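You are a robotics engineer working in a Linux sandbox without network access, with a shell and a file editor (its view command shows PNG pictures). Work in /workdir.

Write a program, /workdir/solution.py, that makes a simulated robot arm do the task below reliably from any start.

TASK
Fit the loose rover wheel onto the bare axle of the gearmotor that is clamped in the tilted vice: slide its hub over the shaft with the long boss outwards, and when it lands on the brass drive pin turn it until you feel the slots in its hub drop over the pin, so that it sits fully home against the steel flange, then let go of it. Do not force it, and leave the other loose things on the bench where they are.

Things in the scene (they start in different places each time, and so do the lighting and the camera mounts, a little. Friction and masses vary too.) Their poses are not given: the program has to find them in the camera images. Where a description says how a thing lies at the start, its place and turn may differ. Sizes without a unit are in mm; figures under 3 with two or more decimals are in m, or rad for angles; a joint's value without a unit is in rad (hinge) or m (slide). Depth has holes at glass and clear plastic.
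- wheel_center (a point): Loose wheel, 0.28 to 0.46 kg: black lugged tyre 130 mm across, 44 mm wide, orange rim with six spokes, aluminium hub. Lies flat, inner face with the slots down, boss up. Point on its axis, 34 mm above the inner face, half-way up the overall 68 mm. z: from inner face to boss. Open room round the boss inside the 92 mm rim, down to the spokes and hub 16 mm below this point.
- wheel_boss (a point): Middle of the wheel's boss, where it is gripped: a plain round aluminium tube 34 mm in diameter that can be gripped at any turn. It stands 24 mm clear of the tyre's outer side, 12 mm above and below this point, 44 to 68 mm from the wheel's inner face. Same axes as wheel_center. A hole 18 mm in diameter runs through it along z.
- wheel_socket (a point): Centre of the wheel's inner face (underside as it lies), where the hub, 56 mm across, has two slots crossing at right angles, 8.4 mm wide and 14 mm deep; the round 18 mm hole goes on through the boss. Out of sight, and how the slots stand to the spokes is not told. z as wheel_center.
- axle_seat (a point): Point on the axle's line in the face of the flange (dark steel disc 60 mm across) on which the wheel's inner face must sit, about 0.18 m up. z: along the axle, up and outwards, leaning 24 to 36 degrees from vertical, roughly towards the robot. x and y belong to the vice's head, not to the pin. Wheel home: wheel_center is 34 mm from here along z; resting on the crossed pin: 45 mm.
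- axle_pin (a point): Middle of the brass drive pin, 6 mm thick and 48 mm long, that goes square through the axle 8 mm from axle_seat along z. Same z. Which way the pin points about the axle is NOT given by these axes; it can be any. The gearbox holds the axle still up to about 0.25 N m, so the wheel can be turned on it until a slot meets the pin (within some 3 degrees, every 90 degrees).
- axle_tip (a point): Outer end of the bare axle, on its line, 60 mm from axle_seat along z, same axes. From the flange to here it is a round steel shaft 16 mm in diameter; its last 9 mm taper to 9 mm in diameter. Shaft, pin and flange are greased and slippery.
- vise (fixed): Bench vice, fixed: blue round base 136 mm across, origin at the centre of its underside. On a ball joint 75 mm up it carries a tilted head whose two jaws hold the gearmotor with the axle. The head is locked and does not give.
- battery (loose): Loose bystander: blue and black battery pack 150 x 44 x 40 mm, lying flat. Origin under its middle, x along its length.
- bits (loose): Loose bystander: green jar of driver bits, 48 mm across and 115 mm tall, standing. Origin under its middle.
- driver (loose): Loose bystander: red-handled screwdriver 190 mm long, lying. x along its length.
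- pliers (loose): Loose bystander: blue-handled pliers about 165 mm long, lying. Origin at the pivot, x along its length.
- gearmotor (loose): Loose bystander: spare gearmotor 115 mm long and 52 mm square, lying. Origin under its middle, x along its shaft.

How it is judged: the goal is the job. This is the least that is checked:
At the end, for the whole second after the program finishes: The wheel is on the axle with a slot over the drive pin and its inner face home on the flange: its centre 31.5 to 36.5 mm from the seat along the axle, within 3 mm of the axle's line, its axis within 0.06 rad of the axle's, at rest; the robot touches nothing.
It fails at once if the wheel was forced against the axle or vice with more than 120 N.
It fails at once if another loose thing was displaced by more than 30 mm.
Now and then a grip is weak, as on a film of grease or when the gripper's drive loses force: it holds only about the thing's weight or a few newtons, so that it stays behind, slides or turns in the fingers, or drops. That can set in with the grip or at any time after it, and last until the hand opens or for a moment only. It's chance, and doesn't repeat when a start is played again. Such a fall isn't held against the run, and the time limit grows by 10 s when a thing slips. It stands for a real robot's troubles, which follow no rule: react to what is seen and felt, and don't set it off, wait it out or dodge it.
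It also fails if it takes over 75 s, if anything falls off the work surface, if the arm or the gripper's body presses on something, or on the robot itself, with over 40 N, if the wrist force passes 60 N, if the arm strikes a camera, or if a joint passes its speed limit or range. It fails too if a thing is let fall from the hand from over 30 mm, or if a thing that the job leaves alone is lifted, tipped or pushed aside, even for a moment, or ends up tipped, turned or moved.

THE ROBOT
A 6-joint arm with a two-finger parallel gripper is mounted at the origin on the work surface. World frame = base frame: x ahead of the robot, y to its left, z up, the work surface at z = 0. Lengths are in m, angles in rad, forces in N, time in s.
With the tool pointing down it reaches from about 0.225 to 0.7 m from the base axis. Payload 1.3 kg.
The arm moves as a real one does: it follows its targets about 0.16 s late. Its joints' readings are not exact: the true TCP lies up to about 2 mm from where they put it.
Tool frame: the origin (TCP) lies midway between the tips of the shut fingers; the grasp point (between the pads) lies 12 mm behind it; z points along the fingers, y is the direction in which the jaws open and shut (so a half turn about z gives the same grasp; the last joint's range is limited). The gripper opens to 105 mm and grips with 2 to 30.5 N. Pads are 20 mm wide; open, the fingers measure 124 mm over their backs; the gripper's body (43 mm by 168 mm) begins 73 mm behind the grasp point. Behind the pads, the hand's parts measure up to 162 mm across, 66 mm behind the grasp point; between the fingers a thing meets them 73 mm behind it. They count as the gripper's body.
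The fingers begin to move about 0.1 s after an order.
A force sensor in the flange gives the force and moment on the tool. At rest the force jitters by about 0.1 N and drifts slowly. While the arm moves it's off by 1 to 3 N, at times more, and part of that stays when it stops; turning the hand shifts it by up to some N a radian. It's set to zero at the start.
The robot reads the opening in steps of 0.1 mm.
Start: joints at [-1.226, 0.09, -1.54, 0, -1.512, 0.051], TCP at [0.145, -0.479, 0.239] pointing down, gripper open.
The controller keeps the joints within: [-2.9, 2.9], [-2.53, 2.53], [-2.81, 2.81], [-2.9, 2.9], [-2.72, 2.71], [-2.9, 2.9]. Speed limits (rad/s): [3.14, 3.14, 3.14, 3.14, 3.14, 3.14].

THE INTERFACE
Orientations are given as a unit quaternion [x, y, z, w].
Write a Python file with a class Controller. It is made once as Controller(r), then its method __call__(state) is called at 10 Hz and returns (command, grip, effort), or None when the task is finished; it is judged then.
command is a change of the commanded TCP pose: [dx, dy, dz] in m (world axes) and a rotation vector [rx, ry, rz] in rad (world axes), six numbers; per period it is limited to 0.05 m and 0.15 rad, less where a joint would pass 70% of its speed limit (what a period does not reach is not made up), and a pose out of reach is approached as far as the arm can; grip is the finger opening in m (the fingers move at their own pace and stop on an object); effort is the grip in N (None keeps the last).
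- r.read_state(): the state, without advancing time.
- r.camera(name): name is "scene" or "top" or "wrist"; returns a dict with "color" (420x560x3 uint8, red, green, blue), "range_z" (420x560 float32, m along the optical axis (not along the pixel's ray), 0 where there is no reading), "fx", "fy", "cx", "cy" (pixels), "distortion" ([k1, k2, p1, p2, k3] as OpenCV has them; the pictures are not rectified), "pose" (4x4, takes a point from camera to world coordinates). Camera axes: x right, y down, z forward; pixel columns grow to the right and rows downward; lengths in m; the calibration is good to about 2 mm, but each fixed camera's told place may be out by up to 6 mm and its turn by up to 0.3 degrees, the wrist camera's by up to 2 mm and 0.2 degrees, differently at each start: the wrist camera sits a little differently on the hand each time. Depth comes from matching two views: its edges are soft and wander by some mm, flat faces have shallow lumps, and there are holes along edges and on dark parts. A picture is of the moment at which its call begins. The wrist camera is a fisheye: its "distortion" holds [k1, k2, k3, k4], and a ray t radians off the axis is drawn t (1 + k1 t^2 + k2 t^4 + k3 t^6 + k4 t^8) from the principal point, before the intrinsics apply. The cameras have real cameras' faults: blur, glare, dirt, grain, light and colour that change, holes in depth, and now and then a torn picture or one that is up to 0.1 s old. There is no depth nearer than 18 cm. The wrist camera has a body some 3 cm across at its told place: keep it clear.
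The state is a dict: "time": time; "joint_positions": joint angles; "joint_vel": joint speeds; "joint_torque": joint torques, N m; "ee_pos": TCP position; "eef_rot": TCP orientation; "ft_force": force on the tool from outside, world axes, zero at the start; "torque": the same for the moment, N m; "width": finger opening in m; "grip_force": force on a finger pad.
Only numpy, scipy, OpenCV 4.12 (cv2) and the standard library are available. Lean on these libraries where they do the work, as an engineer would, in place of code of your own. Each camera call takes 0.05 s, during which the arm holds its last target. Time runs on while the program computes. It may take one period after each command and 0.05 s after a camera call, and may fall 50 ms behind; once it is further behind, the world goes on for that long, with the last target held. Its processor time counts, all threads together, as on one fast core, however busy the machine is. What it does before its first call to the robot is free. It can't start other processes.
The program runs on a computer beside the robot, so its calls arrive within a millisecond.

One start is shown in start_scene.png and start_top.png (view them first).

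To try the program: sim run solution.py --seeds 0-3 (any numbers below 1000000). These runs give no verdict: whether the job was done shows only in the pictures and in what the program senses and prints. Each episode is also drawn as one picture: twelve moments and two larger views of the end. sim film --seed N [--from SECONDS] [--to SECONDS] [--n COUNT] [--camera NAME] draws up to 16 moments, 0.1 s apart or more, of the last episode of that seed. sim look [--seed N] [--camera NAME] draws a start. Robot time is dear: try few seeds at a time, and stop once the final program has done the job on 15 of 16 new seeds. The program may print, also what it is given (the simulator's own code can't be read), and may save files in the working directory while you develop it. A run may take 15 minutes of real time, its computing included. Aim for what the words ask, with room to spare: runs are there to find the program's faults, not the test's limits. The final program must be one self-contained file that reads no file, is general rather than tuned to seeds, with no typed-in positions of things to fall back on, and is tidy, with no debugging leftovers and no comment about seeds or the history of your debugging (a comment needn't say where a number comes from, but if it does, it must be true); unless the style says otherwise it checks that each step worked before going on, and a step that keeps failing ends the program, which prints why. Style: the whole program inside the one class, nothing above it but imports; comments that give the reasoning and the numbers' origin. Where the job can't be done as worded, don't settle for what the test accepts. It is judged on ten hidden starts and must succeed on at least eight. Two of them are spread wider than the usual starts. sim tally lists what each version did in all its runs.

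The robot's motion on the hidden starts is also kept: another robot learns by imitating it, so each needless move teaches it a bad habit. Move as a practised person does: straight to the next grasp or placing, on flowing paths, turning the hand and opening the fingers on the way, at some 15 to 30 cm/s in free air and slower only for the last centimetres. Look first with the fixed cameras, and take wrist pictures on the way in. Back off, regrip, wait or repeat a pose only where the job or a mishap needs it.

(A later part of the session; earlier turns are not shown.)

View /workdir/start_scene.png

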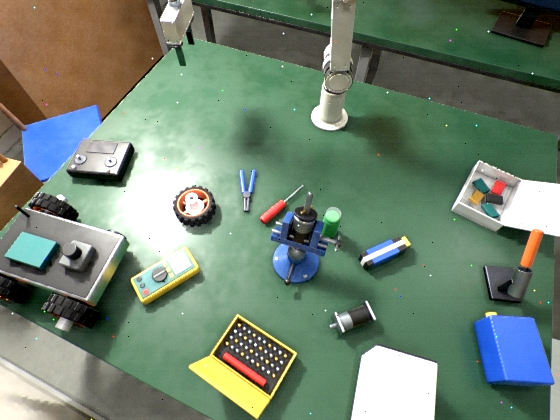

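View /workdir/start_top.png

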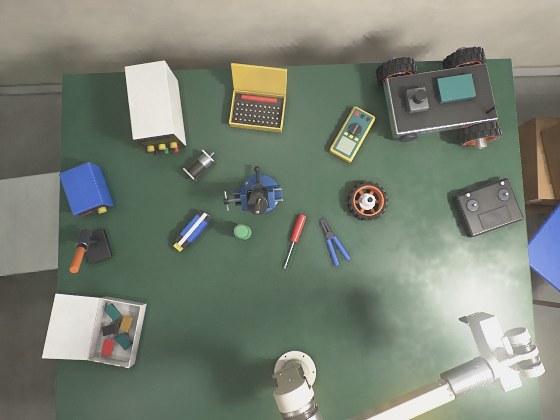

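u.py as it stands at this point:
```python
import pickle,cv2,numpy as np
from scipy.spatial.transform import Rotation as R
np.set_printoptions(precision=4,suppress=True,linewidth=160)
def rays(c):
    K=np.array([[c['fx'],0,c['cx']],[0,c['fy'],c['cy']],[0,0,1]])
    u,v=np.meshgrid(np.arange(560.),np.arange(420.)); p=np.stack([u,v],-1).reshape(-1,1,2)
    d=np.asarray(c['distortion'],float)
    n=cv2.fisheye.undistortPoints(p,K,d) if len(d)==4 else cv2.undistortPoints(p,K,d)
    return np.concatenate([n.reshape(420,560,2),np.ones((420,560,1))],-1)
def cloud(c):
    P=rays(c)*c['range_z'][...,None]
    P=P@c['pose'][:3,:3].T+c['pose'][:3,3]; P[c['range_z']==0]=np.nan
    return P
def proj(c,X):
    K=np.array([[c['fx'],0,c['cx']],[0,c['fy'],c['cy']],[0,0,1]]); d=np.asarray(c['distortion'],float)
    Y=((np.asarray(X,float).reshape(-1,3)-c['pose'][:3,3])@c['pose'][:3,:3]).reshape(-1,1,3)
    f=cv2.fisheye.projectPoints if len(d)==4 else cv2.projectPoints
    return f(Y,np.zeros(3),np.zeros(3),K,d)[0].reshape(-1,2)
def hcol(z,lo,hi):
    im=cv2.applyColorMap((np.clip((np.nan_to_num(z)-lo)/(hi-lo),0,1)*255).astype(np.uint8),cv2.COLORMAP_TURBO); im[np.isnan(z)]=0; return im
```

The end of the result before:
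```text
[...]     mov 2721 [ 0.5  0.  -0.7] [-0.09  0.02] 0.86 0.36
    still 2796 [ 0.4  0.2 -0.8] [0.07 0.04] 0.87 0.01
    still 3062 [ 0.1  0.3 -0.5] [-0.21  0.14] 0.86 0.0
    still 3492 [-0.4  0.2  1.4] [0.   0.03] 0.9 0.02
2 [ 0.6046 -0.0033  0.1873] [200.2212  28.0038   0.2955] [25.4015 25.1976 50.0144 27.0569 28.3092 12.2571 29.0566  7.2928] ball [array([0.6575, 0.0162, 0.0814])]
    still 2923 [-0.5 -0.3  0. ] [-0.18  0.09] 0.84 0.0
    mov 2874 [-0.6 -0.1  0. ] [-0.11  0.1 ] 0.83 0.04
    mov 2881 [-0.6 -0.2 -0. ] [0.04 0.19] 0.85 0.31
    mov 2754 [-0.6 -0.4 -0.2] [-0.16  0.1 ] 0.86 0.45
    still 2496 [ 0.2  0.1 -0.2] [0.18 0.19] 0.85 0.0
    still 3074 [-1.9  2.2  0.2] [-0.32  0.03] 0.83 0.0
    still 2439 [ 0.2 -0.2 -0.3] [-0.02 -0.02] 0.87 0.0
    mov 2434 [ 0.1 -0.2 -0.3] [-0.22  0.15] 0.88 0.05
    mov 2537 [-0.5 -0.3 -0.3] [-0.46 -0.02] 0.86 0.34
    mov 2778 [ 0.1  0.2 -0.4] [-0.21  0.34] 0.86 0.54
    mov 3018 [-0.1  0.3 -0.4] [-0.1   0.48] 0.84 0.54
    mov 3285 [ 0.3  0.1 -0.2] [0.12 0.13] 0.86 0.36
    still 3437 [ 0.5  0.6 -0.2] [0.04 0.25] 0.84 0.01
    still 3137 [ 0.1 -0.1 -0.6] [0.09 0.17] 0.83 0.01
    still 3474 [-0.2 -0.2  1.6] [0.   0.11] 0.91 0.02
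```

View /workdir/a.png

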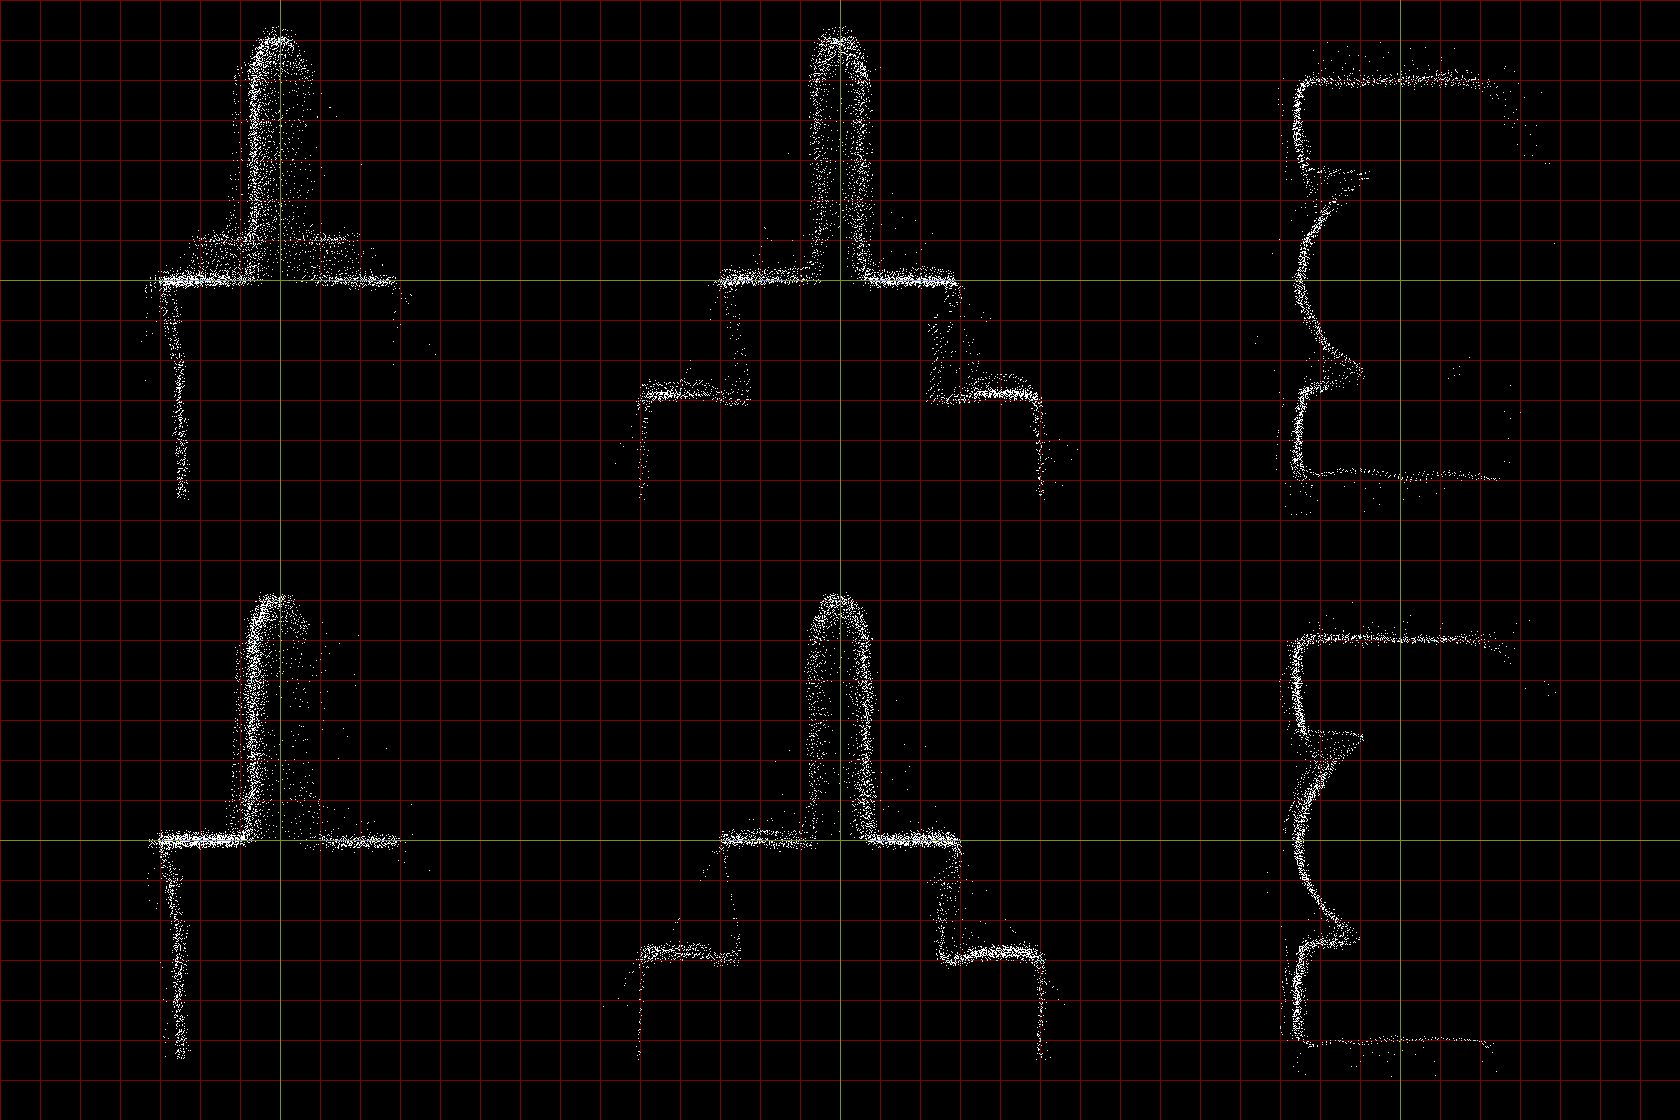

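```bash
cd /workdir; cat > solution.py <<'E'
import cv2
import numpy as np
from scipy.interpolate import BSpline
from scipy.optimize import least_squares
from scipy.spatial.transform import Rotation


class Controller:
    UP = np.array([0.0, 0.0, 1.0])
    TYRE_R, RIM_R, TYRE_H = 0.065, 0.046, 0.044
    BOSS_R, BORE_R, BOSS_H = 0.017, 0.009, 0.068
    HUB_R, HUB_H = 0.028, 0.018
    TIP, PIN_TOP = 0.060, 0.011
    HOLD = 0.038
    OPEN, EFFORT = 0.058, 30.0
    CELL, MAP_MIN, MAP_SIZE = 0.004, np.array([-0.1, -0.8]), (240, 400)

    def __init__(self, r):
        self.r = r
        self.rays = {}
        self.cmd_pos = None
        self.grip = 0.105
        self.program = self.run()

    def __call__(self, state):
        self.observe(state)
        try:
            return next(self.program, None)
        except RuntimeError as why:
            print(f"stopped at {self.time:.1f} s: {why}")
            return None

    def observe(self, state):
        self.pos = np.array(state["ee_pos"])
        self.rot = Rotation.from_quat(state["eef_rot"])
        if self.cmd_pos is None:
            self.cmd_pos, self.cmd_rot, self.lag = self.pos.copy(), self.rot, np.zeros(6)
        else:
            self.lag *= np.exp(-max(state["time"] - self.time - 0.1, 0) / 0.1)
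        self.state, self.time = state, state["time"]
        self.force = np.array(state["ft_force"])

    def command(self, pos, rot, trim=0.0):
        self.cmd_pos = self.cmd_pos + trim * (self.pos + self.lag[:3] - self.cmd_pos)
        miss = (Rotation.from_rotvec(self.lag[3:]) * self.rot * self.cmd_rot.inv()).as_rotvec()
        self.cmd_rot = Rotation.from_rotvec(trim * miss) * self.cmd_rot
        move = self.clip(pos - self.cmd_pos, 0.05)
        turn = self.clip((rot * self.cmd_rot.inv()).as_rotvec(), 0.15)
        self.cmd_pos = self.cmd_pos + move
        self.cmd_rot = Rotation.from_rotvec(turn) * self.cmd_rot
        self.lag = 0.31 * self.lag + np.r_[move, turn]
        return np.r_[move, turn], self.grip, self.EFFORT

    @staticmethod
    def clip(v, limit):
        return v * min(1.0, limit / (np.linalg.norm(v) + 1e-12))

    @staticmethod
    def unit(v):
        return v / (np.linalg.norm(v) + 1e-12)

    def hand(self, axis, heading):
        x = self.unit(heading - axis * (heading @ axis))
        return Rotation.from_matrix(np.c_[x, np.cross(x, axis), -axis])

    def travel(self, plan, end_speed, turn_span=(0.0, 0.8), speed=0.28, watch=None):
        start, start_rot = self.cmd_pos.copy(), self.cmd_rot
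        done, v, dt = 0.0, 0.0, 0.1
        while done < 1.0:
            points, end_rot = plan()
            points = np.vstack([start, points])
            k = min(2, len(points) - 1)
            knots = np.r_[[0] * k, np.linspace(0, 1, len(points) - k + 1), [1] * k]
            path = BSpline(knots, points, k)(np.linspace(0, 1, 200))
            arc = np.r_[0, np.cumsum(np.linalg.norm(np.diff(path, axis=0), axis=1))]
            length = max(arc[-1], 1e-4)
            turn = (end_rot * start_rot.inv()).as_rotvec()
            grid = np.linspace(0, 1, 101)
            u = np.clip((grid - turn_span[0]) / (turn_span[1] - turn_span[0]), 0, 1)
            share = np.cumsum(np.minimum(np.minimum(u, 1 - u), 0.15))
            share /= share[-1]
            if watch:
                dt = 0.15 if watch((1 - done) * length) else 0.1
            v = min(speed, v + 0.7 * dt, np.sqrt(end_speed ** 2 + 2 * 0.3 * (1 - done) * length) - 0.3 * dt / 2)
            v = max(v, min(end_speed, 0.02))
            ahead = min(1.0, done + v * dt / length)
            turned = np.linalg.norm(turn) * (np.interp(ahead, grid, share) - np.interp(done, grid, share))
            if turned > 0.135:
                ahead = done + (ahead - done) * 0.135 / turned
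                v *= 0.135 / turned
            done = ahead
            pos = np.array([np.interp(done * length, arc, c) for c in path.T])
            yield self.command(pos, Rotation.from_rotvec(turn * np.interp(done, grid, share)) * start_rot, 0.3)

    def picture(self, name):
        cam = self.r.camera(name)
        if name not in self.rays:
            K = np.array([[cam["fx"], 0, cam["cx"]], [0, cam["fy"], cam["cy"]], [0, 0, 1]])
            h, w = cam["range_z"].shape
            pixels = np.mgrid[:w, :h].T.reshape(-1, 1, 2).astype(np.float32)
            undistort = cv2.fisheye.undistortPoints if name == "wrist" else cv2.undistortPoints
            xy = undistort(pixels, K, np.asarray(cam["distortion"], float)).reshape(h, w, 2)
            self.rays[name] = np.dstack([xy, np.ones((h, w), np.float32)])
        seen = cam["range_z"] > 0
        pose = np.asarray(cam["pose"], np.float32)
        cam["points"] = (self.rays[name][seen] * cam["range_z"][seen, None]) @ pose[:3, :3].T + pose[:3, 3]
        cam["seen"] = seen
        return cam

    @staticmethod
    def solid(*faces):
        faces = np.array(faces)
        return np.sqrt((np.maximum(faces, 0) ** 2).sum(0)) + np.minimum(faces.max(0), 0)

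    def head_shape(self, p):
        x, y, z = np.abs(p[:, 0]), np.abs(p[:, 1]), p[:, 2]
        r = np.hypot(x, y)
        return np.min([self.solid(r - 0.0073 + 0.39 * np.maximum(z - 0.051, 0), z - self.TIP, -z - 0.01),
                       self.solid(r - 0.0292, z, -z - 0.012),
                       self.solid(r - 0.0253, z),
                       self.solid(x - 0.0253, y - 0.050, 0.027 - y, z + 0.0284)], 0)

    @staticmethod
    def head_region(p):
        return (np.abs(p[:, 0]) < 0.042) & (np.abs(p[:, 1]) < 0.062) & (p[:, 2] > -0.055) & (p[:, 2] < 0.07)

    def wheel_shape(self, p):
        r, z = np.hypot(p[:, 0], p[:, 1]), p[:, 2]
        return np.min([self.solid(r - 0.060, 0.049 - r, z - 0.041) - 0.003,
                       self.solid(r - self.BOSS_R, self.BORE_R - r, z - self.BOSS_H),
                       self.solid(r - self.HUB_R, z - self.HUB_H)], 0)

    @staticmethod
    def wheel_region(p):
        return (np.hypot(p[:, 0], p[:, 1]) < 0.075) & (p[:, 2] > 0.022) & (p[:, 2] < 0.08)

    def frame(self, pose):
        axis = np.array([pose[3], pose[4], np.sqrt(max(1 - pose[3] ** 2 - pose[4] ** 2, 0.01))])
        y = np.array([-axis[1], axis[0], 0.0])
        y = self.unit(y) if np.abs(y).max() > 1e-9 else np.array([0.0, 1.0, 0.0])
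        return np.c_[np.cross(y, axis), y, axis]

    def fit(self, points, pose, shape, region, scales, lean_weight=0.0):
        points = points[(np.abs(points - pose[:3].astype(np.float32)) < 0.11).all(1)]
        first = pose
        for scale in scales:
            near = points[region((points - pose[:3]) @ self.frame(pose))]
            if len(near) < 100:
                return pose, 0, 0.0
            some = near[::len(near) // 900 + 1]
            def misfit(q):
                return np.r_[shape((some - q[:3]) @ self.frame(q)), np.repeat(lean_weight * (q - first)[3:], 50)]
            pose = least_squares(misfit, pose, loss="cauchy", f_scale=scale,
                                 x_scale=[1, 1, 1, 15, 15], max_nfev=12, ftol=1e-4).x
        return pose, len(near), np.mean(np.abs(misfit(pose)[:len(some)]) < 2 * scale)

    def survey(self):
        cams = [self.picture(name) for name in ("top", "scene")]
        points = np.vstack([c["points"] for c in cams])
        rgb = np.vstack([cv2.GaussianBlur(c["color"], (3, 3), 0)[c["seen"]] for c in cams]).astype(np.float32)
        cell = ((points[:, :2] - self.MAP_MIN) / self.CELL).round().astype(int)
        keep = (cell >= 0).all(1) & (cell < self.MAP_SIZE).all(1) & (points[:, 2] > -0.02) & (points[:, 2] < 0.27)
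        self.cloud, self.rgb = points[keep], rgb[keep]
        self.cells = np.ravel_multi_index(cell[keep].T, self.MAP_SIZE)

    def ring_sum(self, weights, inner, outer):
        grid = np.bincount(self.cells, weights, np.prod(self.MAP_SIZE)).reshape(self.MAP_SIZE)
        n = int(outer / self.CELL) + 1
        r = np.hypot(*np.mgrid[-n:n + 1, -n:n + 1]) * self.CELL
        return cv2.filter2D(grid.astype(np.float32), -1, ((r >= inner) & (r <= outer)).astype(np.float32))

    def ring_share(self, flags, inner, outer):
        return self.ring_sum(flags, inner, outer) / (self.ring_sum(None, inner, outer) + 5)

    def peak(self, score):
        xy = np.moveaxis(np.indices(self.MAP_SIZE), 0, -1) * self.CELL + self.MAP_MIN
        reach = np.linalg.norm(xy, axis=-1)
        score = score * ((reach > 0.2) & (reach < 0.8))
        best = np.unravel_index(score.argmax(), score.shape)
        return xy[best], score[best]

    def find_wheel(self):
        z, (red, green, blue) = self.cloud[:, 2], self.rgb.T
        orange = (red > 1.2 * green) & (red > 1.35 * blue) & (z < 0.07)
        score = (self.ring_share((z > 0.025) & (z < 0.06), 0.046, 0.06)
                 * self.ring_share(z < 0.025, 0.074, 0.086)
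                 * self.ring_share((z > 0.03) & (z < 0.085), 0.0, 0.017)
                 * (0.05 + self.ring_share(orange, 0.034, 0.05)))
        xy, best = self.peak(score)
        pose, count, share = self.fit(self.cloud, np.r_[xy, 0, 0, 0], self.wheel_shape, self.wheel_region, [0.004], 0.05)
        print("wheel", xy, best, pose, count, share)
        return pose

    def find_axle(self):
        z, (red, green, blue) = self.cloud[:, 2], self.rgb.T
        score = (self.ring_share((z > 0.16) & (z < 0.21), 0.0, 0.03)
                 * self.ring_share((z > 0.205), 0.0, 0.045) ** 0.5
                 * (0.02 + self.ring_share((blue > 1.3 * red) & (blue > 1.1 * green) & (z > 0.08), 0.03, 0.08))
                 * self.ring_share(z < 0.12, 0.09, 0.12))
        xy, best = self.peak(score)
        fits = []
        for swing in (-0.45, 0.0, 0.45):
            lean = np.arctan2(-xy[1], -xy[0]) + swing
            guess = np.r_[xy, 0.18, 0.5 * np.cos(lean), 0.5 * np.sin(lean)]
            fits.append(self.fit(self.cloud, guess, self.head_shape, self.head_region, [0.006, 0.003]))
        pose, count, share = max(fits, key=lambda f: f[1] * f[2])
        print("axle", xy, best, pose, count, share)
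        return pose

    def run(self):
        yield
E
cat > v.py <<'E'
from u import *
from solution import Controller
import time
class Rb:
    def __init__(s,d): s.d=d
    def camera(s,n): return dict(s.d[n])
for f in [f'c{i}' for i in range(8)]+['e0','e1','e2']:
    d=pickle.load(open(f'd/{f}.pkl','rb')); d=d.get('fixed',d)
    c=Controller(Rb(d)); t=time.process_time(); c.survey(); t1=time.process_time();c.find_wheel(); t2=time.process_time(); p=c.find_axle(); print(f,np.degrees([np.arctan2(p[4],p[3])%6.283,np.arcsin(np.hypot(p[3],p[4]))]),t1-t,t2-t1,time.process_time()-t2)
E
OMP_NUM_THREADS=1 OPENBLAS_NUM_THREADS=1 python3 v.py
```

```text
wheel [ 0.464 -0.304] 0.59590894 [ 0.4633 -0.3058  0.0011  0.0132 -0.0009] 1791 0.9308035714285714
axle [-0.1 -0.8] nan [-0.1    -0.8     0.18    0.2716  0.4198] 0 0.0
c0 [57.0919 30.    ] 0.3173715289999999 0.13069744900000013 0.13551322099999985
wheel [0.516 0.384] 0.6352716 [ 0.5166  0.383  -0.0065  0.0033 -0.0064] 1924 0.8940809968847352
axle [-0.1 -0.8] nan [-0.1    -0.8     0.18    0.2716  0.4198] 0 0.0
c1 [57.0919 30.    ] 0.24339594899999994 0.1005750299999999 0.10568962000000015
wheel [ 0.484 -0.316] 0.6982463 [ 0.4851 -0.3128 -0.0031 -0.0034  0.0065] 1649 0.9236363636363636
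axle [-0.1   -0.632] nan [-0.1    -0.632   0.18    0.2852  0.4107] 0 0.0
c2 [55.2257 30.    ] 0.23643020000000003 0.12830698000000007 0.09499488999999972
wheel [ 0.576 -0.324] 0.8550787 [ 0.5769 -0.3179 -0.0021  0.0031 -0.0091] 1744 0.9564220183486238
axle [-0.1   -0.744] nan [-0.1    -0.744   0.18    0.2755  0.4172] 0 0.0
c3 [56.5617 30.    ] 0.2069812999999998 0.0850861700000003 0.09512557999999993
wheel [ 0.62  -0.336] 0.6168776 [ 0.6205 -0.3298 -0.0054  0.006  -0.0007] 1740 0.9459770114942528
axle [-0.1   -0.548] nan [-0.1    -0.548   0.18    0.2948  0.4039] 0 0.0
c4 [53.8753 30.    ] 0.20938510999999993 0.10056343000000023 0.09759291999999986
wheel [0.524 0.264] 0.8585695 [ 0.5306  0.2635 -0.0006 -0.0057  0.0024] 1951 0.9477726574500768
axle [-0.1   -0.748] nan [-0.1    -0.748   0.18    0.2752  0.4174] 0 0.0
c5 [56.6022 30.    ] 0.2373050799999996 0.09878751000000019 0.09568878000000014
wheel [ 0.556 -0.4  ] 0.6449657 [ 0.5557 -0.3974 -0.0009  0.0044 -0.0012] 1447 0.9295580110497238
axle [-0.1   -0.664] nan [-0.1    -0.664   0.18    0.2821  0.4128] 0 0.0
c6 [55.6524 30.    ] 0.22499035000000012 0.08127980999999984 0.09592930999999982
wheel [0.468 0.408] 0.9082547 [ 0.4707  0.4047  0.0037 -0.0067  0.0036] 2456 0.9438339438339438
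axle [-0.1   -0.792] nan [-0.1    -0.792   0.18    0.2722  0.4194] 0 0.0
c7 [57.0207 30.    ] 0.22989354799999973 0.08902730000000059 0.09982534899999962
wheel [ 0.484 -0.316] 0.726031 [ 0.4865 -0.3128 -0.0044 -0.0015  0.0146] 1642 0.9208282582216809
axle [-0.1   -0.664] nan [-0.1    -0.664   0.18    0.2821  0.4128] 0 0.0
e0 [55.6524 30.    ] 0.18900298199999988 0.09149243099999982 0.10670496000000007
wheel [ 0.464 -0.308] 0.6796595 [ 0.4643 -0.3052  0.0005  0.0035 -0.0086] 1835 0.9362745098039216
axle [-0.1 -0.8] nan [-0.1    -0.8     0.18    0.2716  0.4198] 0 0.0
e1 [57.0919 30.    ] 0.1996244789999997 0.10846643 0.09805507999999996
wheel [ 0.62  -0.336] 0.66364896 [ 0.6207 -0.3294 -0.0054  0.0006  0.0038] 1779 0.9303370786516854
axle [-0.1 -0.8] nan [-0.1    -0.8     0.18    0.2716  0.4198] 0 0.0
e2 [57.0919 30.    ] 0.19723252000000002 0.11445472000000034 0.09706270999999944
/workdir/solution.py:197: RuntimeWarning: invalid value encountered in sqrt
  * self.ring_share((z > 0.205), 0.0, 0.045) ** 0.5
```

```bash
cd /workdir; python3 - <<'E'
s=open('solution.py').read()
s=s.replace("return self.ring_sum(flags, inner, outer) / (","return np.maximum(self.ring_sum(flags, inner, outer), 0) / (")
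open('solution.py','w').write(s)
E
OMP_NUM_THREADS=1 OPENBLAS_NUM_THREADS=1 python3 v.py | grep -v wheel
```

```text
axle [0.6   0.092] 0.0658906 [ 0.5865  0.0983  0.1865 -0.5179  0.1855] 1556 0.9061696658097687
c0 [160.2929  33.3734] 0.25596670999999993 0.0937769810000002 0.2834348309999999
axle [0.56  0.028] 0.075299166 [ 0.5539  0.0307  0.1878 -0.438  -0.0224] 1346 0.9301634472511144
c1 [182.918   26.0106] 0.23383673800000015 0.09785728100000002 0.256954229
axle [ 0.644 -0.036] 0.06760513 [ 0.6278 -0.0301  0.1852 -0.5085  0.1775] 1440 0.8805555555555555
c2 [160.7553  32.588 ] 0.21889201300000005 0.10144508899999982 0.2558785710000002
axle [ 0.652 -0.004] 0.081456356 [ 0.6354  0.0006  0.188  -0.5056  0.1686] 1510 0.9576158940397351
c3 [161.5568  32.2082] 0.246249932 0.0926043299999999 0.25175095999999986
axle [0.62  0.004] 0.08076397 [ 0.6083  0.0003  0.1871 -0.4397 -0.1573] 1515 0.9063324538258575
c4 [199.6742  27.8405] 0.22389364 0.09918836000000031 0.2863235099999999
axle [0.544 0.06 ] 0.07281212 [ 0.5387  0.062   0.1808 -0.5876  0.0637] 1407 0.9048295454545454
c5 [173.8155  36.23  ] 0.2342314299999999 0.10040896000000021 0.2719707800000002
axle [ 0.596 -0.06 ] 0.08907802 [ 0.5834 -0.0559  0.1915 -0.4517  0.0776] 1373 0.9184861717612809
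c6 [170.2501  27.2789] 0.21187131000000026 0.08618232999999975 0.34144787000000054
axle [0.636 0.164] 0.10683167 [ 0.6234  0.1694  0.1933 -0.4512  0.0947] 1748 0.948512585812357
c7 [168.1415  27.456 ] 0.28985768900000064 0.0865874299999998 0.2556714099999997
axle [ 0.644 -0.036] 0.06556705 [ 0.6277 -0.0322  0.1852 -0.4991  0.156 ] 1415 0.8742937853107344
e0 [162.644   31.5296] 0.19900170300000042 0.09274628000000007 0.26554492100000004
axle [0.6   0.092] 0.059484344 [ 0.5875  0.0996  0.1862 -0.5214  0.2154] 1548 0.9043927648578811
e1 [157.5508  34.344 ] 0.20339793800000017 0.09806808 0.29178233999999925
axle [0.62  0.004] 0.08429103 [ 0.6066 -0.0014  0.188  -0.4676 -0.1679] 1506 0.9203187250996016
e2 [199.7355  29.7915] 0.1936071859999995 0.10825043999999995 0.29051282999999994
```

```bash
cd /workdir; python3 - <<'E'
s=open('solution.py').read()
s=s[:s.index("    def run(self):")]+'''    def wait(self, steps):
        for _ in range(steps):
            yield self.command(self.cmd_pos, self.cmd_rot)

    def run(self):
        self.survey()
        self.wheel, self.axle = self.find_wheel(), self.find_axle()
        self.wheel[2:] = 0
        self.picture("wrist")
        yield from self.pick()
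        yield from self.carry()
        yield from self.insert()
        self.grip = 0.07
        yield from self.wait(4)
        axis = self.frame(self.axle)[:, 2]
        end, rot = self.cmd_pos + 0.1 * axis, self.cmd_rot
        yield from self.travel(lambda: ([end], rot), 0.02)
        yield from self.wait(2)
        self.picture("wrist")

    def pick(self):
        to_vice = self.unit(np.r_[self.axle[:2] - self.wheel[:2], 0])
        outward = self.unit(np.r_[self.wheel[:2], 0])
        self.heading = self.unit(to_vice + 0.5 * outward)
        self.grip = self.OPEN
        fits = []

        def plan():
            axis = self.frame(self.wheel)[:, 2]
            return [self.wheel[:3] + h * axis for h in (0.25, 0.12, self.HOLD)], self.hand(axis, self.heading)

        def watch(left):
            if not 0.075 < left < 0.21:
                return False
            pose, count, share = self.fit(self.picture("wrist")["points"], self.wheel, self.wheel_shape, self.wheel_region, [0.004, 0.0012], 0.0)
            print("w", round(left, 3), pose.round(4), count, round(share, 2))
            if count > 500 and share > 0.7:
                fits.append(pose)
                self.wheel = np.median(fits[-3:], 0)
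                self.wheel[3:] = 0
            return True

        yield from self.travel(plan, 0.03, (0, 0.75), watch=watch)
        self.grip = 0.0
        for i in range(8):
            yield from self.wait(1)
        self.picture("wrist")

    def carry(self):
        fits = []
        base = self.cmd_pos.copy()

        def plan():
            seat, axis = self.axle[:3], self.frame(self.axle)[:, 2]
            side = base - seat
            side[2] = 0
            side = self.unit(side - axis * (side @ axis))
            tip = seat + (self.TIP + self.HOLD) * axis
            return ([np.r_[base[:2], 0.26], tip + 0.045 * axis + 0.13 * side, tip + 0.04 * axis, tip + 0.008 * axis],
                    self.hand(axis, self.heading))

        def watch(left):
            points = self.picture("wrist")["points"]
            if 0.07 < left < 0.3:
                pose, count, share = self.fit(points, self.axle, self.head_shape, self.head_region, [0.004, 0.001])
                print("a", round(left, 3), pose.round(4), count, round(share, 2))
                if count > 1000 and share > 0.75:
                    fits.append(pose)
                    self.axle = np.median(fits[-5:], 0)
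            return True

        yield from self.travel(plan, 0.025, (0.25, 0.85), speed=0.22, watch=watch)

    def insert(self):
        F = self.frame(self.axle)
        seat, rot = self.axle[:3], self.cmd_rot
        at = (self.cmd_pos - seat) @ F - [0, 0, self.HOLD]
        zero = []
        for i in range(3):
            at[2] -= 0.001
            yield self.command(seat + F @ (at + [0, 0, self.HOLD]), rot, 0.3)
            zero.append(np.r_[self.force, self.state["torque"]])
        zero = np.mean(zero[1:], 0)
        spin, way = 0, np.sign(self.state["joint_positions"][5])
        for i in range(150):
            f, m = (np.r_[self.force, self.state["torque"]] - zero).reshape(2, 3) @ F
            real = (self.pos - seat) @ F - [0, 0, self.HOLD]
            print(f"{self.time:.1f}", (at * 1e3).round(1), (real * 1e3).round(1), f.round(1), m.round(3), round(spin, 2), self.state["width"])
            side = np.linalg.norm(f[:2])
            at[:2] += self.unit(f[:2]) * min(max(side - 2, 0) * 0.00004, 0.0006)
            fast = 0.003 if 0.022 < at[2] < 0.046 else 0.001
            at[2] -= np.clip((8 - f[2]) * fast / 8, -0.001, fast) if f[2] < 3 else (8 - f[2]) * 0.00004
            if 0.006 < real[2] < 0.015 and f[2] > 3:
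                spin += 0.04 * way
            if real[2] < 0.004 and f[2] > 7:
                break
            yield self.command(seat + F @ (at + [0, 0, self.HOLD]), Rotation.from_rotvec(spin * F[:, 2]) * rot)
        self.picture("wrist")
'''
open('solution.py','w').write(s)
E
cat > mk.sh <<'E'
#!/bin/bash
# dev build: solution + recorder (+ optional extra file)
{ cat solution.py; cat rec.py; [ -n "$1" ] && cat $1; } > dev.py
E
chmod +x mk.sh; cat > rec.py <<'E'

import pickle, time as _t
np.set_printoptions(precision=4, suppress=True, linewidth=170)
_Base = Controller
class _R:
    def __init__(s, r): s.r = r; s.pics = []
    def read_state(s): return s.r.read_state()
    def camera(s, n):
        st = s.r.read_state(); c = s.r.camera(n); s.pics.append((n, st, dict(c))); return c
class Controller(_Base):
    def __init__(s, r): s._r = _R(r); s._log = []; super().__init__(s._r)
    def __call__(s, st):
        c = super().__call__(st); s._log.append((st, c))
        if c is None:
            name = f"/workdir/d/r{int(s.axle[0]*100):02d}_{int(s.axle[1]*100+50):02d}_{int(_t.time())%100000}.pkl"
            pickle.dump(dict(log=s._log, pics=s._r.pics, axle=s.axle), open(name, 'wb')); print(name)
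        return c
E
./mk.sh; sim run dev.py --seeds 0-1
```

```text
seed 0: ran (16.82 s, 0.12 s of it while the program computed)
  peaks (forces smoothed over 0.04 s; joint_speed as a share of its limit): {'wrist_N': 9.0, 'joint_speed': 0.32}
  printed:
    wheel [ 0.464 -0.308] 0.6708884 [ 0.4635 -0.3057  0.0009  0.0034 -0.0059] 1823 0.9490131578947368
    axle [0.6   0.092] 0.060421582 [ 0.5873  0.099   0.1861 -0.5171  0.2166] 1556 0.903598971722365
    w 0.195 [ 0.4633 -0.3067 -0.0011  0.0031 -0.0038] 3129 0.96
    w 0.161 [ 0.4639 -0.3074 -0.0011  0.0017 -0.004 ] 3225 0.95
    w 0.119 [ 0.4644 -0.3072 -0.001   0.0026 -0.0002] 3563 0.95
    w 0.082 [ 0.4646 -0.3072 -0.0009  0.0046 -0.0015] 4467 0.97
    a 0.283 [ 0.5904  0.0945  0.1832 -0.5053  0.2084] 1411 0.98
    a 0.248 [ 0.5894  0.0949  0.1828 -0.518   0.2088] 2953 0.92
    a 0.215 [ 0.5898  0.0947  0.1829 -0.5087  0.2063] 3810 0.91
    a 0.182 [ 0.5903  0.0945  0.1831 -0.5056  0.2074] 3734 0.91
    a 0.149 [ 0.5899  0.0948  0.1827 -0.5018  0.2041] 3123 0.88
    a 0.116 [ 0.5896  0.0948  0.1827 -0.4993  0.1998] 2758 0.88
    a 0.083 [ 0.59    0.0947  0.1829 -0.5056  0.2026] 2100 0.89
    7.4 [-0. -0. 65.] [-3.  -7.7 66.9] [ 0.3 -0.1  0.3] [-0.018  0.013  0.002] 0 0.033333
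    7.5 [-0. -0. 64.] [-1.9 -5.6 64.5] [-0.3 -0.7  0.1] [-0.01   0.016 -0.004] 0 0.033333
    7.6 [-0. -0. 63.] [-0.8 -4.4 62.7] [ 0.5 -0.5 -0.6] [ 0.003 -0.011 -0.006] 0 0.033333
    7.7 [-0. -0. 62.] [-0.7 -4.  61.9] [ 0.4 -0.5 -0.1] [-0.017 -0.029 -0.017] 0 0.033333
    7.8 [-0. -0. 61.] [-0.8 -3.9 61.4] [ 0.  -0.6 -0.1] [-0.003 -0.025 -0.006] 0 0.033333
    7.9 [-0. -0. 60.] [-1.  -3.8 60.9] [-0.3 -0.7  0.2] [-0.013 -0.004 -0.017] 0 0.033333
    8.0 [-0.  -0.  59.1] [-1.3 -3.7 60.5] [-0.2 -0.1  0.2] [-0.015 -0.011 -0.011] 0 0.033333
    8.1 [-0.  -0.  58.1] [-1.6 -3.6 60.1] [-0.1 -0.5  0.5] [-0.008 -0.02  -0.019] 0 0.033333
    8.2 [-0.  -0.  57.1] [-1.9 -3.6 59.7] [-0.3 -0.   0.9] [-0.    -0.013  0.004] 0 0.033333
    8.3 [-0.  -0.  56.3] [-2.  -3.6 58.9] [-0.8  1.2  1.1] [ 0.034 -0.    -0.011] 0 0.033333
    8.4 [-0.  -0.  55.4] [-1.5 -3.6 57.3] [-0.1  0.4  0.7] [ 0.004 -0.034 -0.02 ] 0 0.033333
    8.5 [-0.  -0.  54.5] [-1.  -3.7 55.8] [ 0.3 -0.1  0.3] [ 0.014 -0.024 -0.003] 0 0.033333
    8.6 [-0.  -0.  53.5] [-0.9 -3.7 54.5] [ 0.1  0.8 -0.3] [ 0.016 -0.011  0.001] 0 0.033333
    8.7 [-0.  -0.  52.5] [-0.9 -3.6 53.4] [-0.4 -0.1  0.4] [ 0.009 -0.     0.005] 0 0.033333
    8.8 [-0.  -0.  51.6] [-0.9 -3.6 52.4] [ 0.4 -0.2  0. ] [-0.006 -0.035 -0.015] 0 0.033333
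    8.9 [-0.  -0.  50.6] [-0.9 -3.6 51.3] [-0.2  0.2  0.9] [-0.008 -0.014 -0.019] 0 0.033333
    9.0 [-0.  -0.  49.7] [-0.9 -3.6 50.4] [0.1 1.  0.8] [ 0.029 -0.032 -0.   ] 0 0.033333
    9.1 [-0.  -0.  48.8] [-0.9 -3.6 49.4] [0.  0.5 1. ] [ 0.029 -0.045  0.021] 0 0.033333
    9.2 [-0.  -0.  47.9] [-0.9 -3.5 48.5] [0.3 1.2 1. ] [ 0.098 -0.05  -0.029] 0 0.033333
    9.3 [-0. -0. 47.] [-0.9 -3.4 47.6] [-0.1  0.7  1.4] [ 0.176 -0.057 -0.005] 0 0.033333
    9.4 [-0.  -0.  46.2] [-0.9 -3.3 46.8] [0.4 1.5 1.7] [ 0.31  -0.116  0.008] 0 0.033333
    9.5 [-0.  -0.  45.4] [-0.9 -3.2 45.9] [0.3 1.9 1.1] [ 0.418 -0.105  0.004] 0 0.033333
    9.6 [-0.  -0.  42.8] [-0.9 -3.1 45. ] [0.  2.5 2.6] [ 0.585 -0.169  0.017] 0 0.033333
    9.7 [ 0.   0.  40.8] [-0.9 -3.  43.3] [1.8 4.2 3.8] [ 0.795 -0.379 -0.002] 0 0.033333
    9.8 [ 0.   0.1 40.7] [-0.3 -2.6 40.9] [0.7 3.8 1.5] [ 0.827 -0.328 -0.016] 0 0.033333
    9.9 [ 0.1  0.2 38.2] [-0.  -2.4 39.2] [0.7 4.5 2.3] [ 0.926 -0.311  0.025] 0 0.033333
    10.0 [ 0.1  0.3 36.1] [-0.1 -2.4 37.7] [3.2 4.7 1.9] [ 1.034 -0.449  0.009] 0 0.033333
    10.1 [ 0.2  0.4 33.8] [-0.1 -2.3 35.6] [1.8 3.5 2.1] [ 0.995 -0.418 -0.038] 0 0.033333
    10.2 [ 0.2  0.5 31.6] [-0.  -2.2 33.4] [2.2 5.  2.4] [ 1.033 -0.399 -0.01 ] 0 0.033333
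    10.3 [ 0.2  0.6 29.5] [ 0.1 -2.1 31.3] [2.  4.8 3.9] [ 0.989 -0.531 -0.008] 0 0.033333
    10.4 [ 0.3  0.7 29.3] [ 0.5 -2.1 29.5] [3.8 4.9 5.7] [ 1.044 -0.859  0.015] 0 0.033333
    10.5 [ 0.4  0.9 29.2] [ 0.8 -2.  28.7] [4.8 5.4 6.3] [ 1.132 -0.971 -0.001] 0 0.033333
    10.6 [ 0.5  1.  29.1] [ 0.9 -1.9 28.3] [4.3 5.5 6.2] [ 1.13  -0.925  0.004] 0 0.033333
    10.7 [ 0.7  1.2 29.1] [ 1.4 -1.6 27.3] [2.5 4.9 2.3] [ 0.922 -0.579 -0.01 ] 0 0.033333
    10.8 [ 0.7  1.3 26.9] [ 1.4 -1.5 26.9] [2.7 5.  2.7] [ 0.898 -0.612 -0.008] 0 0.033333
    10.9 [ 0.8  1.4 24.9] [ 1.5 -1.5 25.7] [3.3 4.7 1.7] [ 0.899 -0.609 -0.016] 0 0.033333
    11.0 [ 0.9  1.5 22.6] [ 1.5 -1.4 23.9] [2.6 4.6 1.9] [ 0.851 -0.595 -0.008] 0 0.033333
    11.1 [ 0.9  1.7 20.3] [ 1.6 -1.3 21.8] [3.2 5.  1.9] [ 0.837 -0.591  0.01 ] 0 0.033333
    11.2 [ 1.   1.8 19.5] [ 1.6 -1.2 19.7] [2.8 4.1 1.6] [ 0.787 -0.532  0.   ] 0 0.033333
    11.3 [ 1.1  1.9 18.7] [ 1.6 -1.2 18.4] [4.  4.8 1.9] [ 0.81  -0.595  0.008] 0 0.033333
    11.4 [ 1.2  2.  18. ] [ 1.6 -1.2 17.5] [3.3 4.4 1.3] [ 0.785 -0.597  0.012] 0 0.033333
    11.5 [ 1.3  2.1 17.1] [ 1.6 -1.1 16.8] [3.3 4.  1.7] [ 0.741 -0.584  0.006] 0 0.033333
    11.6 [ 1.4  2.2 16.4] [ 1.6 -1.1 16. ] [3.  3.9 2.5] [ 0.731 -0.571  0.01 ] 0 0.033333
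    11.7 [ 1.4  2.3 15.7] [ 1.5 -1.1 15.3] [2.5 3.9 2. ] [ 0.724 -0.603 -0.011] 0 0.033333
    11.8 [ 1.5  2.4 14.9] [ 1.5 -1.  14.6] [2.6 3.6 1.9] [ 0.705 -0.572  0.004] 0 0.033333
    11.9 [ 1.5  2.5 14.2] [ 1.5 -1.  14. ] [2.6 3.7 1.6] [ 0.713 -0.606 -0.001] 0 0.033333
    12.0 [ 1.6  2.6 13.4] [ 1.5 -1.  13.3] [3.1 4.3 1. ] [ 0.717 -0.622  0.007] 0 0.033333
    12.1 [ 1.7  2.7 12.5] [ 1.5 -1.  12.5] [2.7 3.7 1.4] [ 0.675 -0.608  0.009] 0 0.033333
    12.2 [ 1.7  2.8 11.7] [ 1.5 -0.9 11.8] [3.6 3.2 2. ] [ 0.671 -0.628 -0.013] 0 0.033333
    12.3 [ 1.8  2.8 10.9] [ 1.5 -0.9 11. ] [4.  2.8 2.3] [ 0.637 -0.682  0.001] 0 0.033333
    12.4 [ 1.9  2.9 10.2] [ 1.4 -0.8 10.3] [4.1 3.  1.9] [ 0.629 -0.691 -0.003] 0 0.033333
    12.5 [2.  3.  9.4] [ 1.4 -0.8  9.6] [3.5 2.8 1.8] [ 0.609 -0.679 -0.009] 0 0.033333
    12.6 [2.1 3.  8.6] [ 1.4 -0.8  9. ] [3.5 2.8 1.8] [ 0.595 -0.681 -0.009] 0 0.033333
    12.7 [2.2 3.1 7.9] [ 1.4 -0.7  8.2] [3.5 2.6 2. ] [ 0.553 -0.671 -0.003] 0 0.033333
    12.8 [2.3 3.2 7.1] [ 1.4 -0.7  7.5] [3.1 2.3 1.5] [ 0.53  -0.656 -0.014] 0 0.033333
    12.9 [2.3 3.2 6.3] [ 1.3 -0.7  6.8] [3.1 3.  1.5] [ 0.503 -0.63  -0.006] 0 0.033333
    13.0 [2.4 3.3 5.5] [ 1.3 -0.6  6. ] [2.7 3.2 1.4] [ 0.491 -0.639  0.007] 0 0.033333
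    13.1 [2.4 3.3 4.7] [ 1.3 -0.6  5.3] [2.7 2.4 2. ] [ 0.448 -0.614  0.021] 0 0.033333
    13.2 [2.5 3.4 3.9] [ 1.3 -0.6  4.5] [2.8 2.8 1.6] [ 0.41  -0.566 -0.004] 0 0.033333
    13.3 [2.5 3.4 3.1] [ 1.3 -0.5  3.7] [3.  3.  1.5] [ 0.386 -0.57   0.009] 0 0.033333
    13.4 [2.6 3.5 2.3] [ 1.3 -0.5  3. ] [3.2 1.7 2. ] [ 0.301 -0.531  0.003] 0 0.033333
    13.5 [2.7 3.5 1.5] [ 1.3 -0.5  2.2] [2.9 1.3 2. ] [ 0.259 -0.484  0.01 ] 0 0.033333
    13.6 [2.7 3.5 0.8] [ 1.3 -0.5  1.5] [2.6 2.  1.8] [ 0.262 -0.462  0.027] 0 0.033333
    13.7 [2.7 3.6 0. ] [ 1.3 -0.5  1.1] [3.6 2.4 4.2] [ 0.351 -0.629  0.058] 0 0.033333
    13.8 [ 2.8  3.6 -0.1] [ 1.3 -0.5  0.8] [4.  2.6 6.4] [ 0.429 -0.752  0.093] 0 0.033333
    13.9 [ 2.9  3.7 -0.2] [ 1.3 -0.6  0.7] [4.1 2.9 7.5] [ 0.48  -0.833  0.12 ] 0 0.033333
    /workdir/d/r58_59_16975.pkl
seed 1: ran (16.35 s, 0.1 s of it while the program computed)
  peaks (forces smoothed over 0.04 s; joint_speed as a share of its limit): {'wrist_N': 9.7, 'joint_speed': 0.34}
  printed:
    wheel [ 0.62  -0.336] 0.6449003 [ 0.6208 -0.3302 -0.0053 -0.0006  0.0046] 1778 0.9178852643419573
    axle [0.62  0.004] 0.08321378 [ 0.6067 -0.0015  0.1884 -0.4632 -0.1618] 1504 0.9242021276595744
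    w 0.201 [ 0.6202 -0.3388 -0.0019  0.0005 -0.0014] 3479 0.96
    w 0.158 [ 0.6205 -0.3389 -0.0015  0.0037 -0.0001] 3330 0.96
    w 0.116 [ 0.6205 -0.3389 -0.0014  0.0044  0.0002] 3629 0.96
    w 0.08 [ 0.6208 -0.3395 -0.0012  0.0021  0.0022] 4596 0.97
    a 0.282 [ 0.6089 -0.0038  0.1894 -0.4247 -0.1441] 208 1.0
    a 0.249 [ 0.6063 -0.005   0.1882 -0.4381 -0.1616] 2185 0.97
    a 0.215 [ 0.6065 -0.0049  0.1882 -0.4351 -0.1575] 3462 0.93
    a 0.182 [ 0.6064 -0.0047  0.1883 -0.4344 -0.1626] 3555 0.9
    a 0.149 [ 0.6064 -0.0045  0.1882 -0.4342 -0.1656] 3065 0.9
    a 0.116 [ 0.6065 -0.0052  0.1879 -0.4309 -0.1663] 2675 0.88
    a 0.083 [ 0.606  -0.0047  0.1877 -0.4309 -0.1627] 2222 0.89
    7.3 [-0.  0. 65.] [-1.9 -6.4 64.3] [-0.   0.4  0.4] [ 0.009  0.    -0.005] 0 0.03321
    7.5 [-0.  0. 64.] [-0.7 -4.5 62.9] [-0.5 -0.4 -0.2] [ 0.013 -0.032  0.004] 0 0.03321
    7.5 [-0.  0. 63.] [-1.1 -3.4 62.7] [-0.3 -0.1  0. ] [ 0.022  0.023 -0.007] 0 0.03321
    7.7 [-0.  0. 62.] [-1.7 -2.9 62.4] [-0.9  0.4 -0.3] [ 0.015 -0.001 -0.004] 0 0.03321
    7.8 [-0.  0. 61.] [-2.  -2.6 61.8] [-1.3  0.7  0.5] [ 0.001  0.003 -0.018] 0 0.03321
    7.8 [-0.   0.  60.1] [-2.2 -2.3 61. ] [-0.9 -0.5  0. ] [ 0.028  0.017 -0.006] 0 0.03321
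    8.0 [-0.   0.  59.1] [-2.4 -2.  60.3] [-1.3  0.7 -0. ] [ 0.001  0.013 -0.03 ] 0 0.03321
    8.1 [-0.   0.  58.1] [-2.6 -1.8 59.6] [-0.8 -0.3  0. ] [ 0.007  0.006 -0.011] 0 0.03321
    8.2 [-0.   0.  57.1] [-2.8 -1.5 58.8] [-1.4 -0.2  0.3] [ 0.003  0.004 -0.018] 0 0.03321
    8.2 [-0.   0.  56.2] [-3.  -1.2 58.1] [-0.5 -0.5 -0. ] [ 0.026 -0.006 -0.007] 0 0.03321
    8.3 [-0.   0.  55.2] [-3.3 -1.3 57.3] [-0.3  0.2  0.2] [ 0.006  0.005 -0.023] 0 0.03321
    8.4 [-0.   0.  54.2] [-3.7 -1.6 56.5] [-0.6 -0.3 -0.7] [0.004 0.009 0.008] 0 0.03321
    8.6 [-0.   0.  53.2] [-3.8 -1.8 55.4] [-0.8 -0.5  0.4] [ 0.006  0.012 -0.022] 0 0.03321
    8.7 [-0.   0.  52.2] [-3.2 -2.2 53.9] [-0.4 -0.2 -0.1] [-0.007  0.003  0.009] 0 0.03321
    8.8 [-0.   0.  51.2] [-2.8 -2.4 52.5] [-1.  -0.1 -0.2] [ 0.023  0.003 -0.005] 0 0.03321
    8.8 [-0.   0.  50.2] [-2.6 -2.4 51.4] [-0.9 -0.1  0.2] [ 0.008 -0.001 -0.008] 0 0.03321
    8.9 [-0.   0.  49.3] [-2.5 -2.5 50.3] [-0.3 -0.3  0.3] [ 0.006 -0.021  0.008] 0 0.03321
    9.1 [-0.   0.  48.3] [-2.8 -2.4 49.8] [-0.3 -0.3  1.9] [-0.063 -0.127 -0.03 ] 0 0.03321
    9.2 [-0.   0.  47.5] [-2.6 -2.1 48.7] [-0.3  1.9  1.5] [ 0.297 -0.197 -0.025] 0 0.03321
    9.2 [-0.   0.  46.7] [-2.  -2.  47.4] [-0.3  1.1  1. ] [ 0.309 -0.263  0.01 ] 0 0.03321
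    9.3 [-0.   0.  45.8] [-1.9 -1.9 46.6] [0.9 1.3 1.7] [ 0.405 -0.344  0.002] 0 0.03321
    9.4 [-0.   0.  43.5] [-2.  -1.8 45.8] [1.6 2.4 2.4] [ 0.528 -0.496 -0.028] 0 0.03321
    9.6 [ 0.   0.  41.4] [-2.  -1.5 44.3] [1.7 2.8 3.1] [ 0.738 -0.663 -0.029] 0 0.03321
    9.7 [ 0.   0.1 41.2] [-2.  -1.4 42.4] [1.6 3.7 3.1] [ 0.727 -0.596 -0.011] 0 0.03321
    9.8 [ 0.1  0.1 41. ] [-1.9 -1.3 41.4] [1.6 2.9 3.7] [ 0.722 -0.593 -0.013] 0 0.03321
    9.8 [ 0.1  0.2 40.8] [-1.8 -1.3 41. ] [2.8 3.1 3.9] [ 0.73  -0.654  0.003] 0 0.03321
    9.9 [ 0.2  0.3 40.7] [-1.3 -1.3 40.1] [2.7 3.6 0.9] [ 0.815 -0.555 -0.004] 0 0.03321
    10.1 [ 0.2  0.3 38. ] [-1.2 -1.4 39.6] [2.3 3.9 1.7] [ 0.839 -0.706 -0.028] 0 0.03321
    10.2 [ 0.3  0.4 35.6] [-1.2 -1.3 38.1] [1.9 4.3 2. ] [ 0.855 -0.706 -0.023] 0 0.03321
    10.2 [ 0.3  0.5 33.4] [-1.1 -1.2 35.8] [2.6 4.1 1.2] [ 0.832 -0.722 -0.004] 0 0.03321
    10.3 [ 0.4  0.6 30.9] [-0.9 -1.1 33.5] [2.5 4.4 1.9] [ 0.801 -0.699 -0.007] 0 0.03321
    10.4 [ 0.4  0.7 28.6] [-0.9 -1.  31.1] [1.5 3.4 2.1] [ 0.774 -0.669 -0.02 ] 0 0.03321
    10.6 [ 0.5  0.8 26.3] [-0.6 -1.  28.8] [3.8 3.3 2.5] [ 0.671 -0.885 -0.013] 0 0.03321
    10.7 [ 0.6  0.9 24.3] [-0.3 -0.8 26.9] [4.8 3.4 2.7] [ 0.682 -1.159 -0.007] 0 0.03321
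    10.8 [ 0.7  1.  22.3] [ 0.3 -0.8 23.9] [3.6 3.8 1. ] [ 0.733 -0.876 -0.033] 0 0.03321
    10.8 [ 0.8  1.  19.7] [ 0.4 -0.7 21.8] [3.3 2.8 1.7] [ 0.738 -0.867 -0.022] 0 0.03321
    10.9 [ 0.8  1.1 18.9] [ 0.5 -0.6 19.6] [3.3 3.3 1.4] [ 0.727 -0.845 -0.01 ] 0 0.03321
    11.1 [ 0.9  1.2 18.1] [ 0.5 -0.6 18.1] [3.3 3.2 1.4] [ 0.717 -0.816 -0.019] 0 0.03321
    11.2 [ 1.   1.3 17.3] [ 0.5 -0.5 17.1] [3.7 3.9 0.6] [ 0.725 -0.824 -0.005] 0 0.03321
    11.2 [ 1.1  1.4 16.3] [ 0.6 -0.5 16.2] [3.7 3.9 1.4] [ 0.684 -0.818 -0.006] 0 0.03321
    11.3 [ 1.2  1.5 15.5] [ 0.6 -0.4 15.3] [3.2 3.6 0.8] [ 0.68  -0.793 -0.013] 0 0.03321
    11.4 [ 1.3  1.5 14.6] [ 0.6 -0.4 14.5] [3.1 4.  1.3] [ 0.641 -0.748 -0.021] 0 0.03321
    11.6 [ 1.3  1.6 13.8] [ 0.7 -0.4 13.6] [2.7 3.6 1.4] [ 0.625 -0.733 -0.008] 0 0.03321
    11.7 [ 1.4  1.7 12.9] [ 0.7 -0.3 12.8] [3.2 3.8 1. ] [ 0.603 -0.726 -0.013] 0 0.03321
    11.8 [ 1.5  1.8 12.1] [ 0.7 -0.3 11.9] [3.1 3.1 0.7] [ 0.609 -0.715 -0.007] 0 0.03321
    11.8 [ 1.5  1.9 11.2] [ 0.7 -0.3 11.1] [3.4 3.8 1.8] [ 0.587 -0.719  0.001] 0 0.03321
    11.9 [ 1.6  2.  10.4] [ 0.8 -0.2 10.2] [3.1 3.7 1.3] [ 0.573 -0.686 -0.021] 0 0.03321
    12.1 [1.7 2.  9.5] [ 0.8 -0.2  9.4] [3.1 3.8 1.4] [ 0.555 -0.691 -0.016] 0 0.03321
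    12.2 [1.8 2.1 8.7] [ 0.8 -0.2  8.6] [3.2 3.3 1. ] [ 0.564 -0.709 -0.023] 0 0.03321
    12.2 [1.8 2.2 7.8] [ 0.8 -0.1  7.8] [2.8 2.8 1.3] [ 0.552 -0.693  0.002] 0 0.03321
    12.3 [1.9 2.3 7. ] [ 0.8 -0.1  7. ] [3.1 3.6 1.4] [ 0.536 -0.694 -0.008] 0 0.03321
    12.4 [2.  2.3 6.2] [ 0.8 -0.1  6.2] [3.  3.  2.1] [ 0.534 -0.699 -0.013] 0 0.03321
    12.6 [2.  2.4 5.4] [ 0.8 -0.   5.4] [2.6 2.8 2.1] [ 0.498 -0.681  0.01 ] 0 0.03321
    12.7 [2.1 2.5 4.7] [ 0.8 -0.   4.6] [2.7 2.  2.3] [ 0.496 -0.708 -0.011] 0 0.03321
    12.8 [2.1 2.5 4. ] [0.8 0.  3.9] [3.7 2.4 2.3] [ 0.496 -0.706  0.007] 0 0.03321
    12.8 [2.2 2.5 3.3] [0.8 0.  3.2] [2.7 2.3 1.4] [ 0.499 -0.705  0.002] 0 0.03321
    12.9 [2.2 2.6 2.4] [0.8 0.1 2.5] [2.9 2.4 1.7] [ 0.494 -0.706  0.003] 0 0.03321
    13.1 [2.3 2.6 1.7] [0.8 0.1 1.8] [3.5 2.7 2.7] [ 0.474 -0.744 -0.012] 0 0.03321
    13.2 [2.4 2.7 1. ] [0.7 0.2 1.4] [4.6 2.3 4.6] [ 0.4   -0.872 -0.015] 0 0.03321
    13.2 [2.5 2.7 0.9] [0.7 0.3 1.2] [4.9 1.9 5.9] [ 0.374 -0.967 -0.014] 0 0.03321
    13.3 [2.6 2.8 0.8] [0.6 0.4 1.2] [5.3 1.6 6.6] [ 0.343 -1.059 -0.023] 0 0.03321
    13.4 [2.7 2.8 0.7] [0.6 0.4 1.1] [5.8 2.1 7.2] [ 0.338 -1.105 -0.004] 0 0.03321
    /workdir/d/r60_49_16966.pkl
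seed 0 drawn, picture: /workdir/pics/film_13_0.png
seed 1 drawn, picture: /workdir/pics/film_13_1.png
2 run
```

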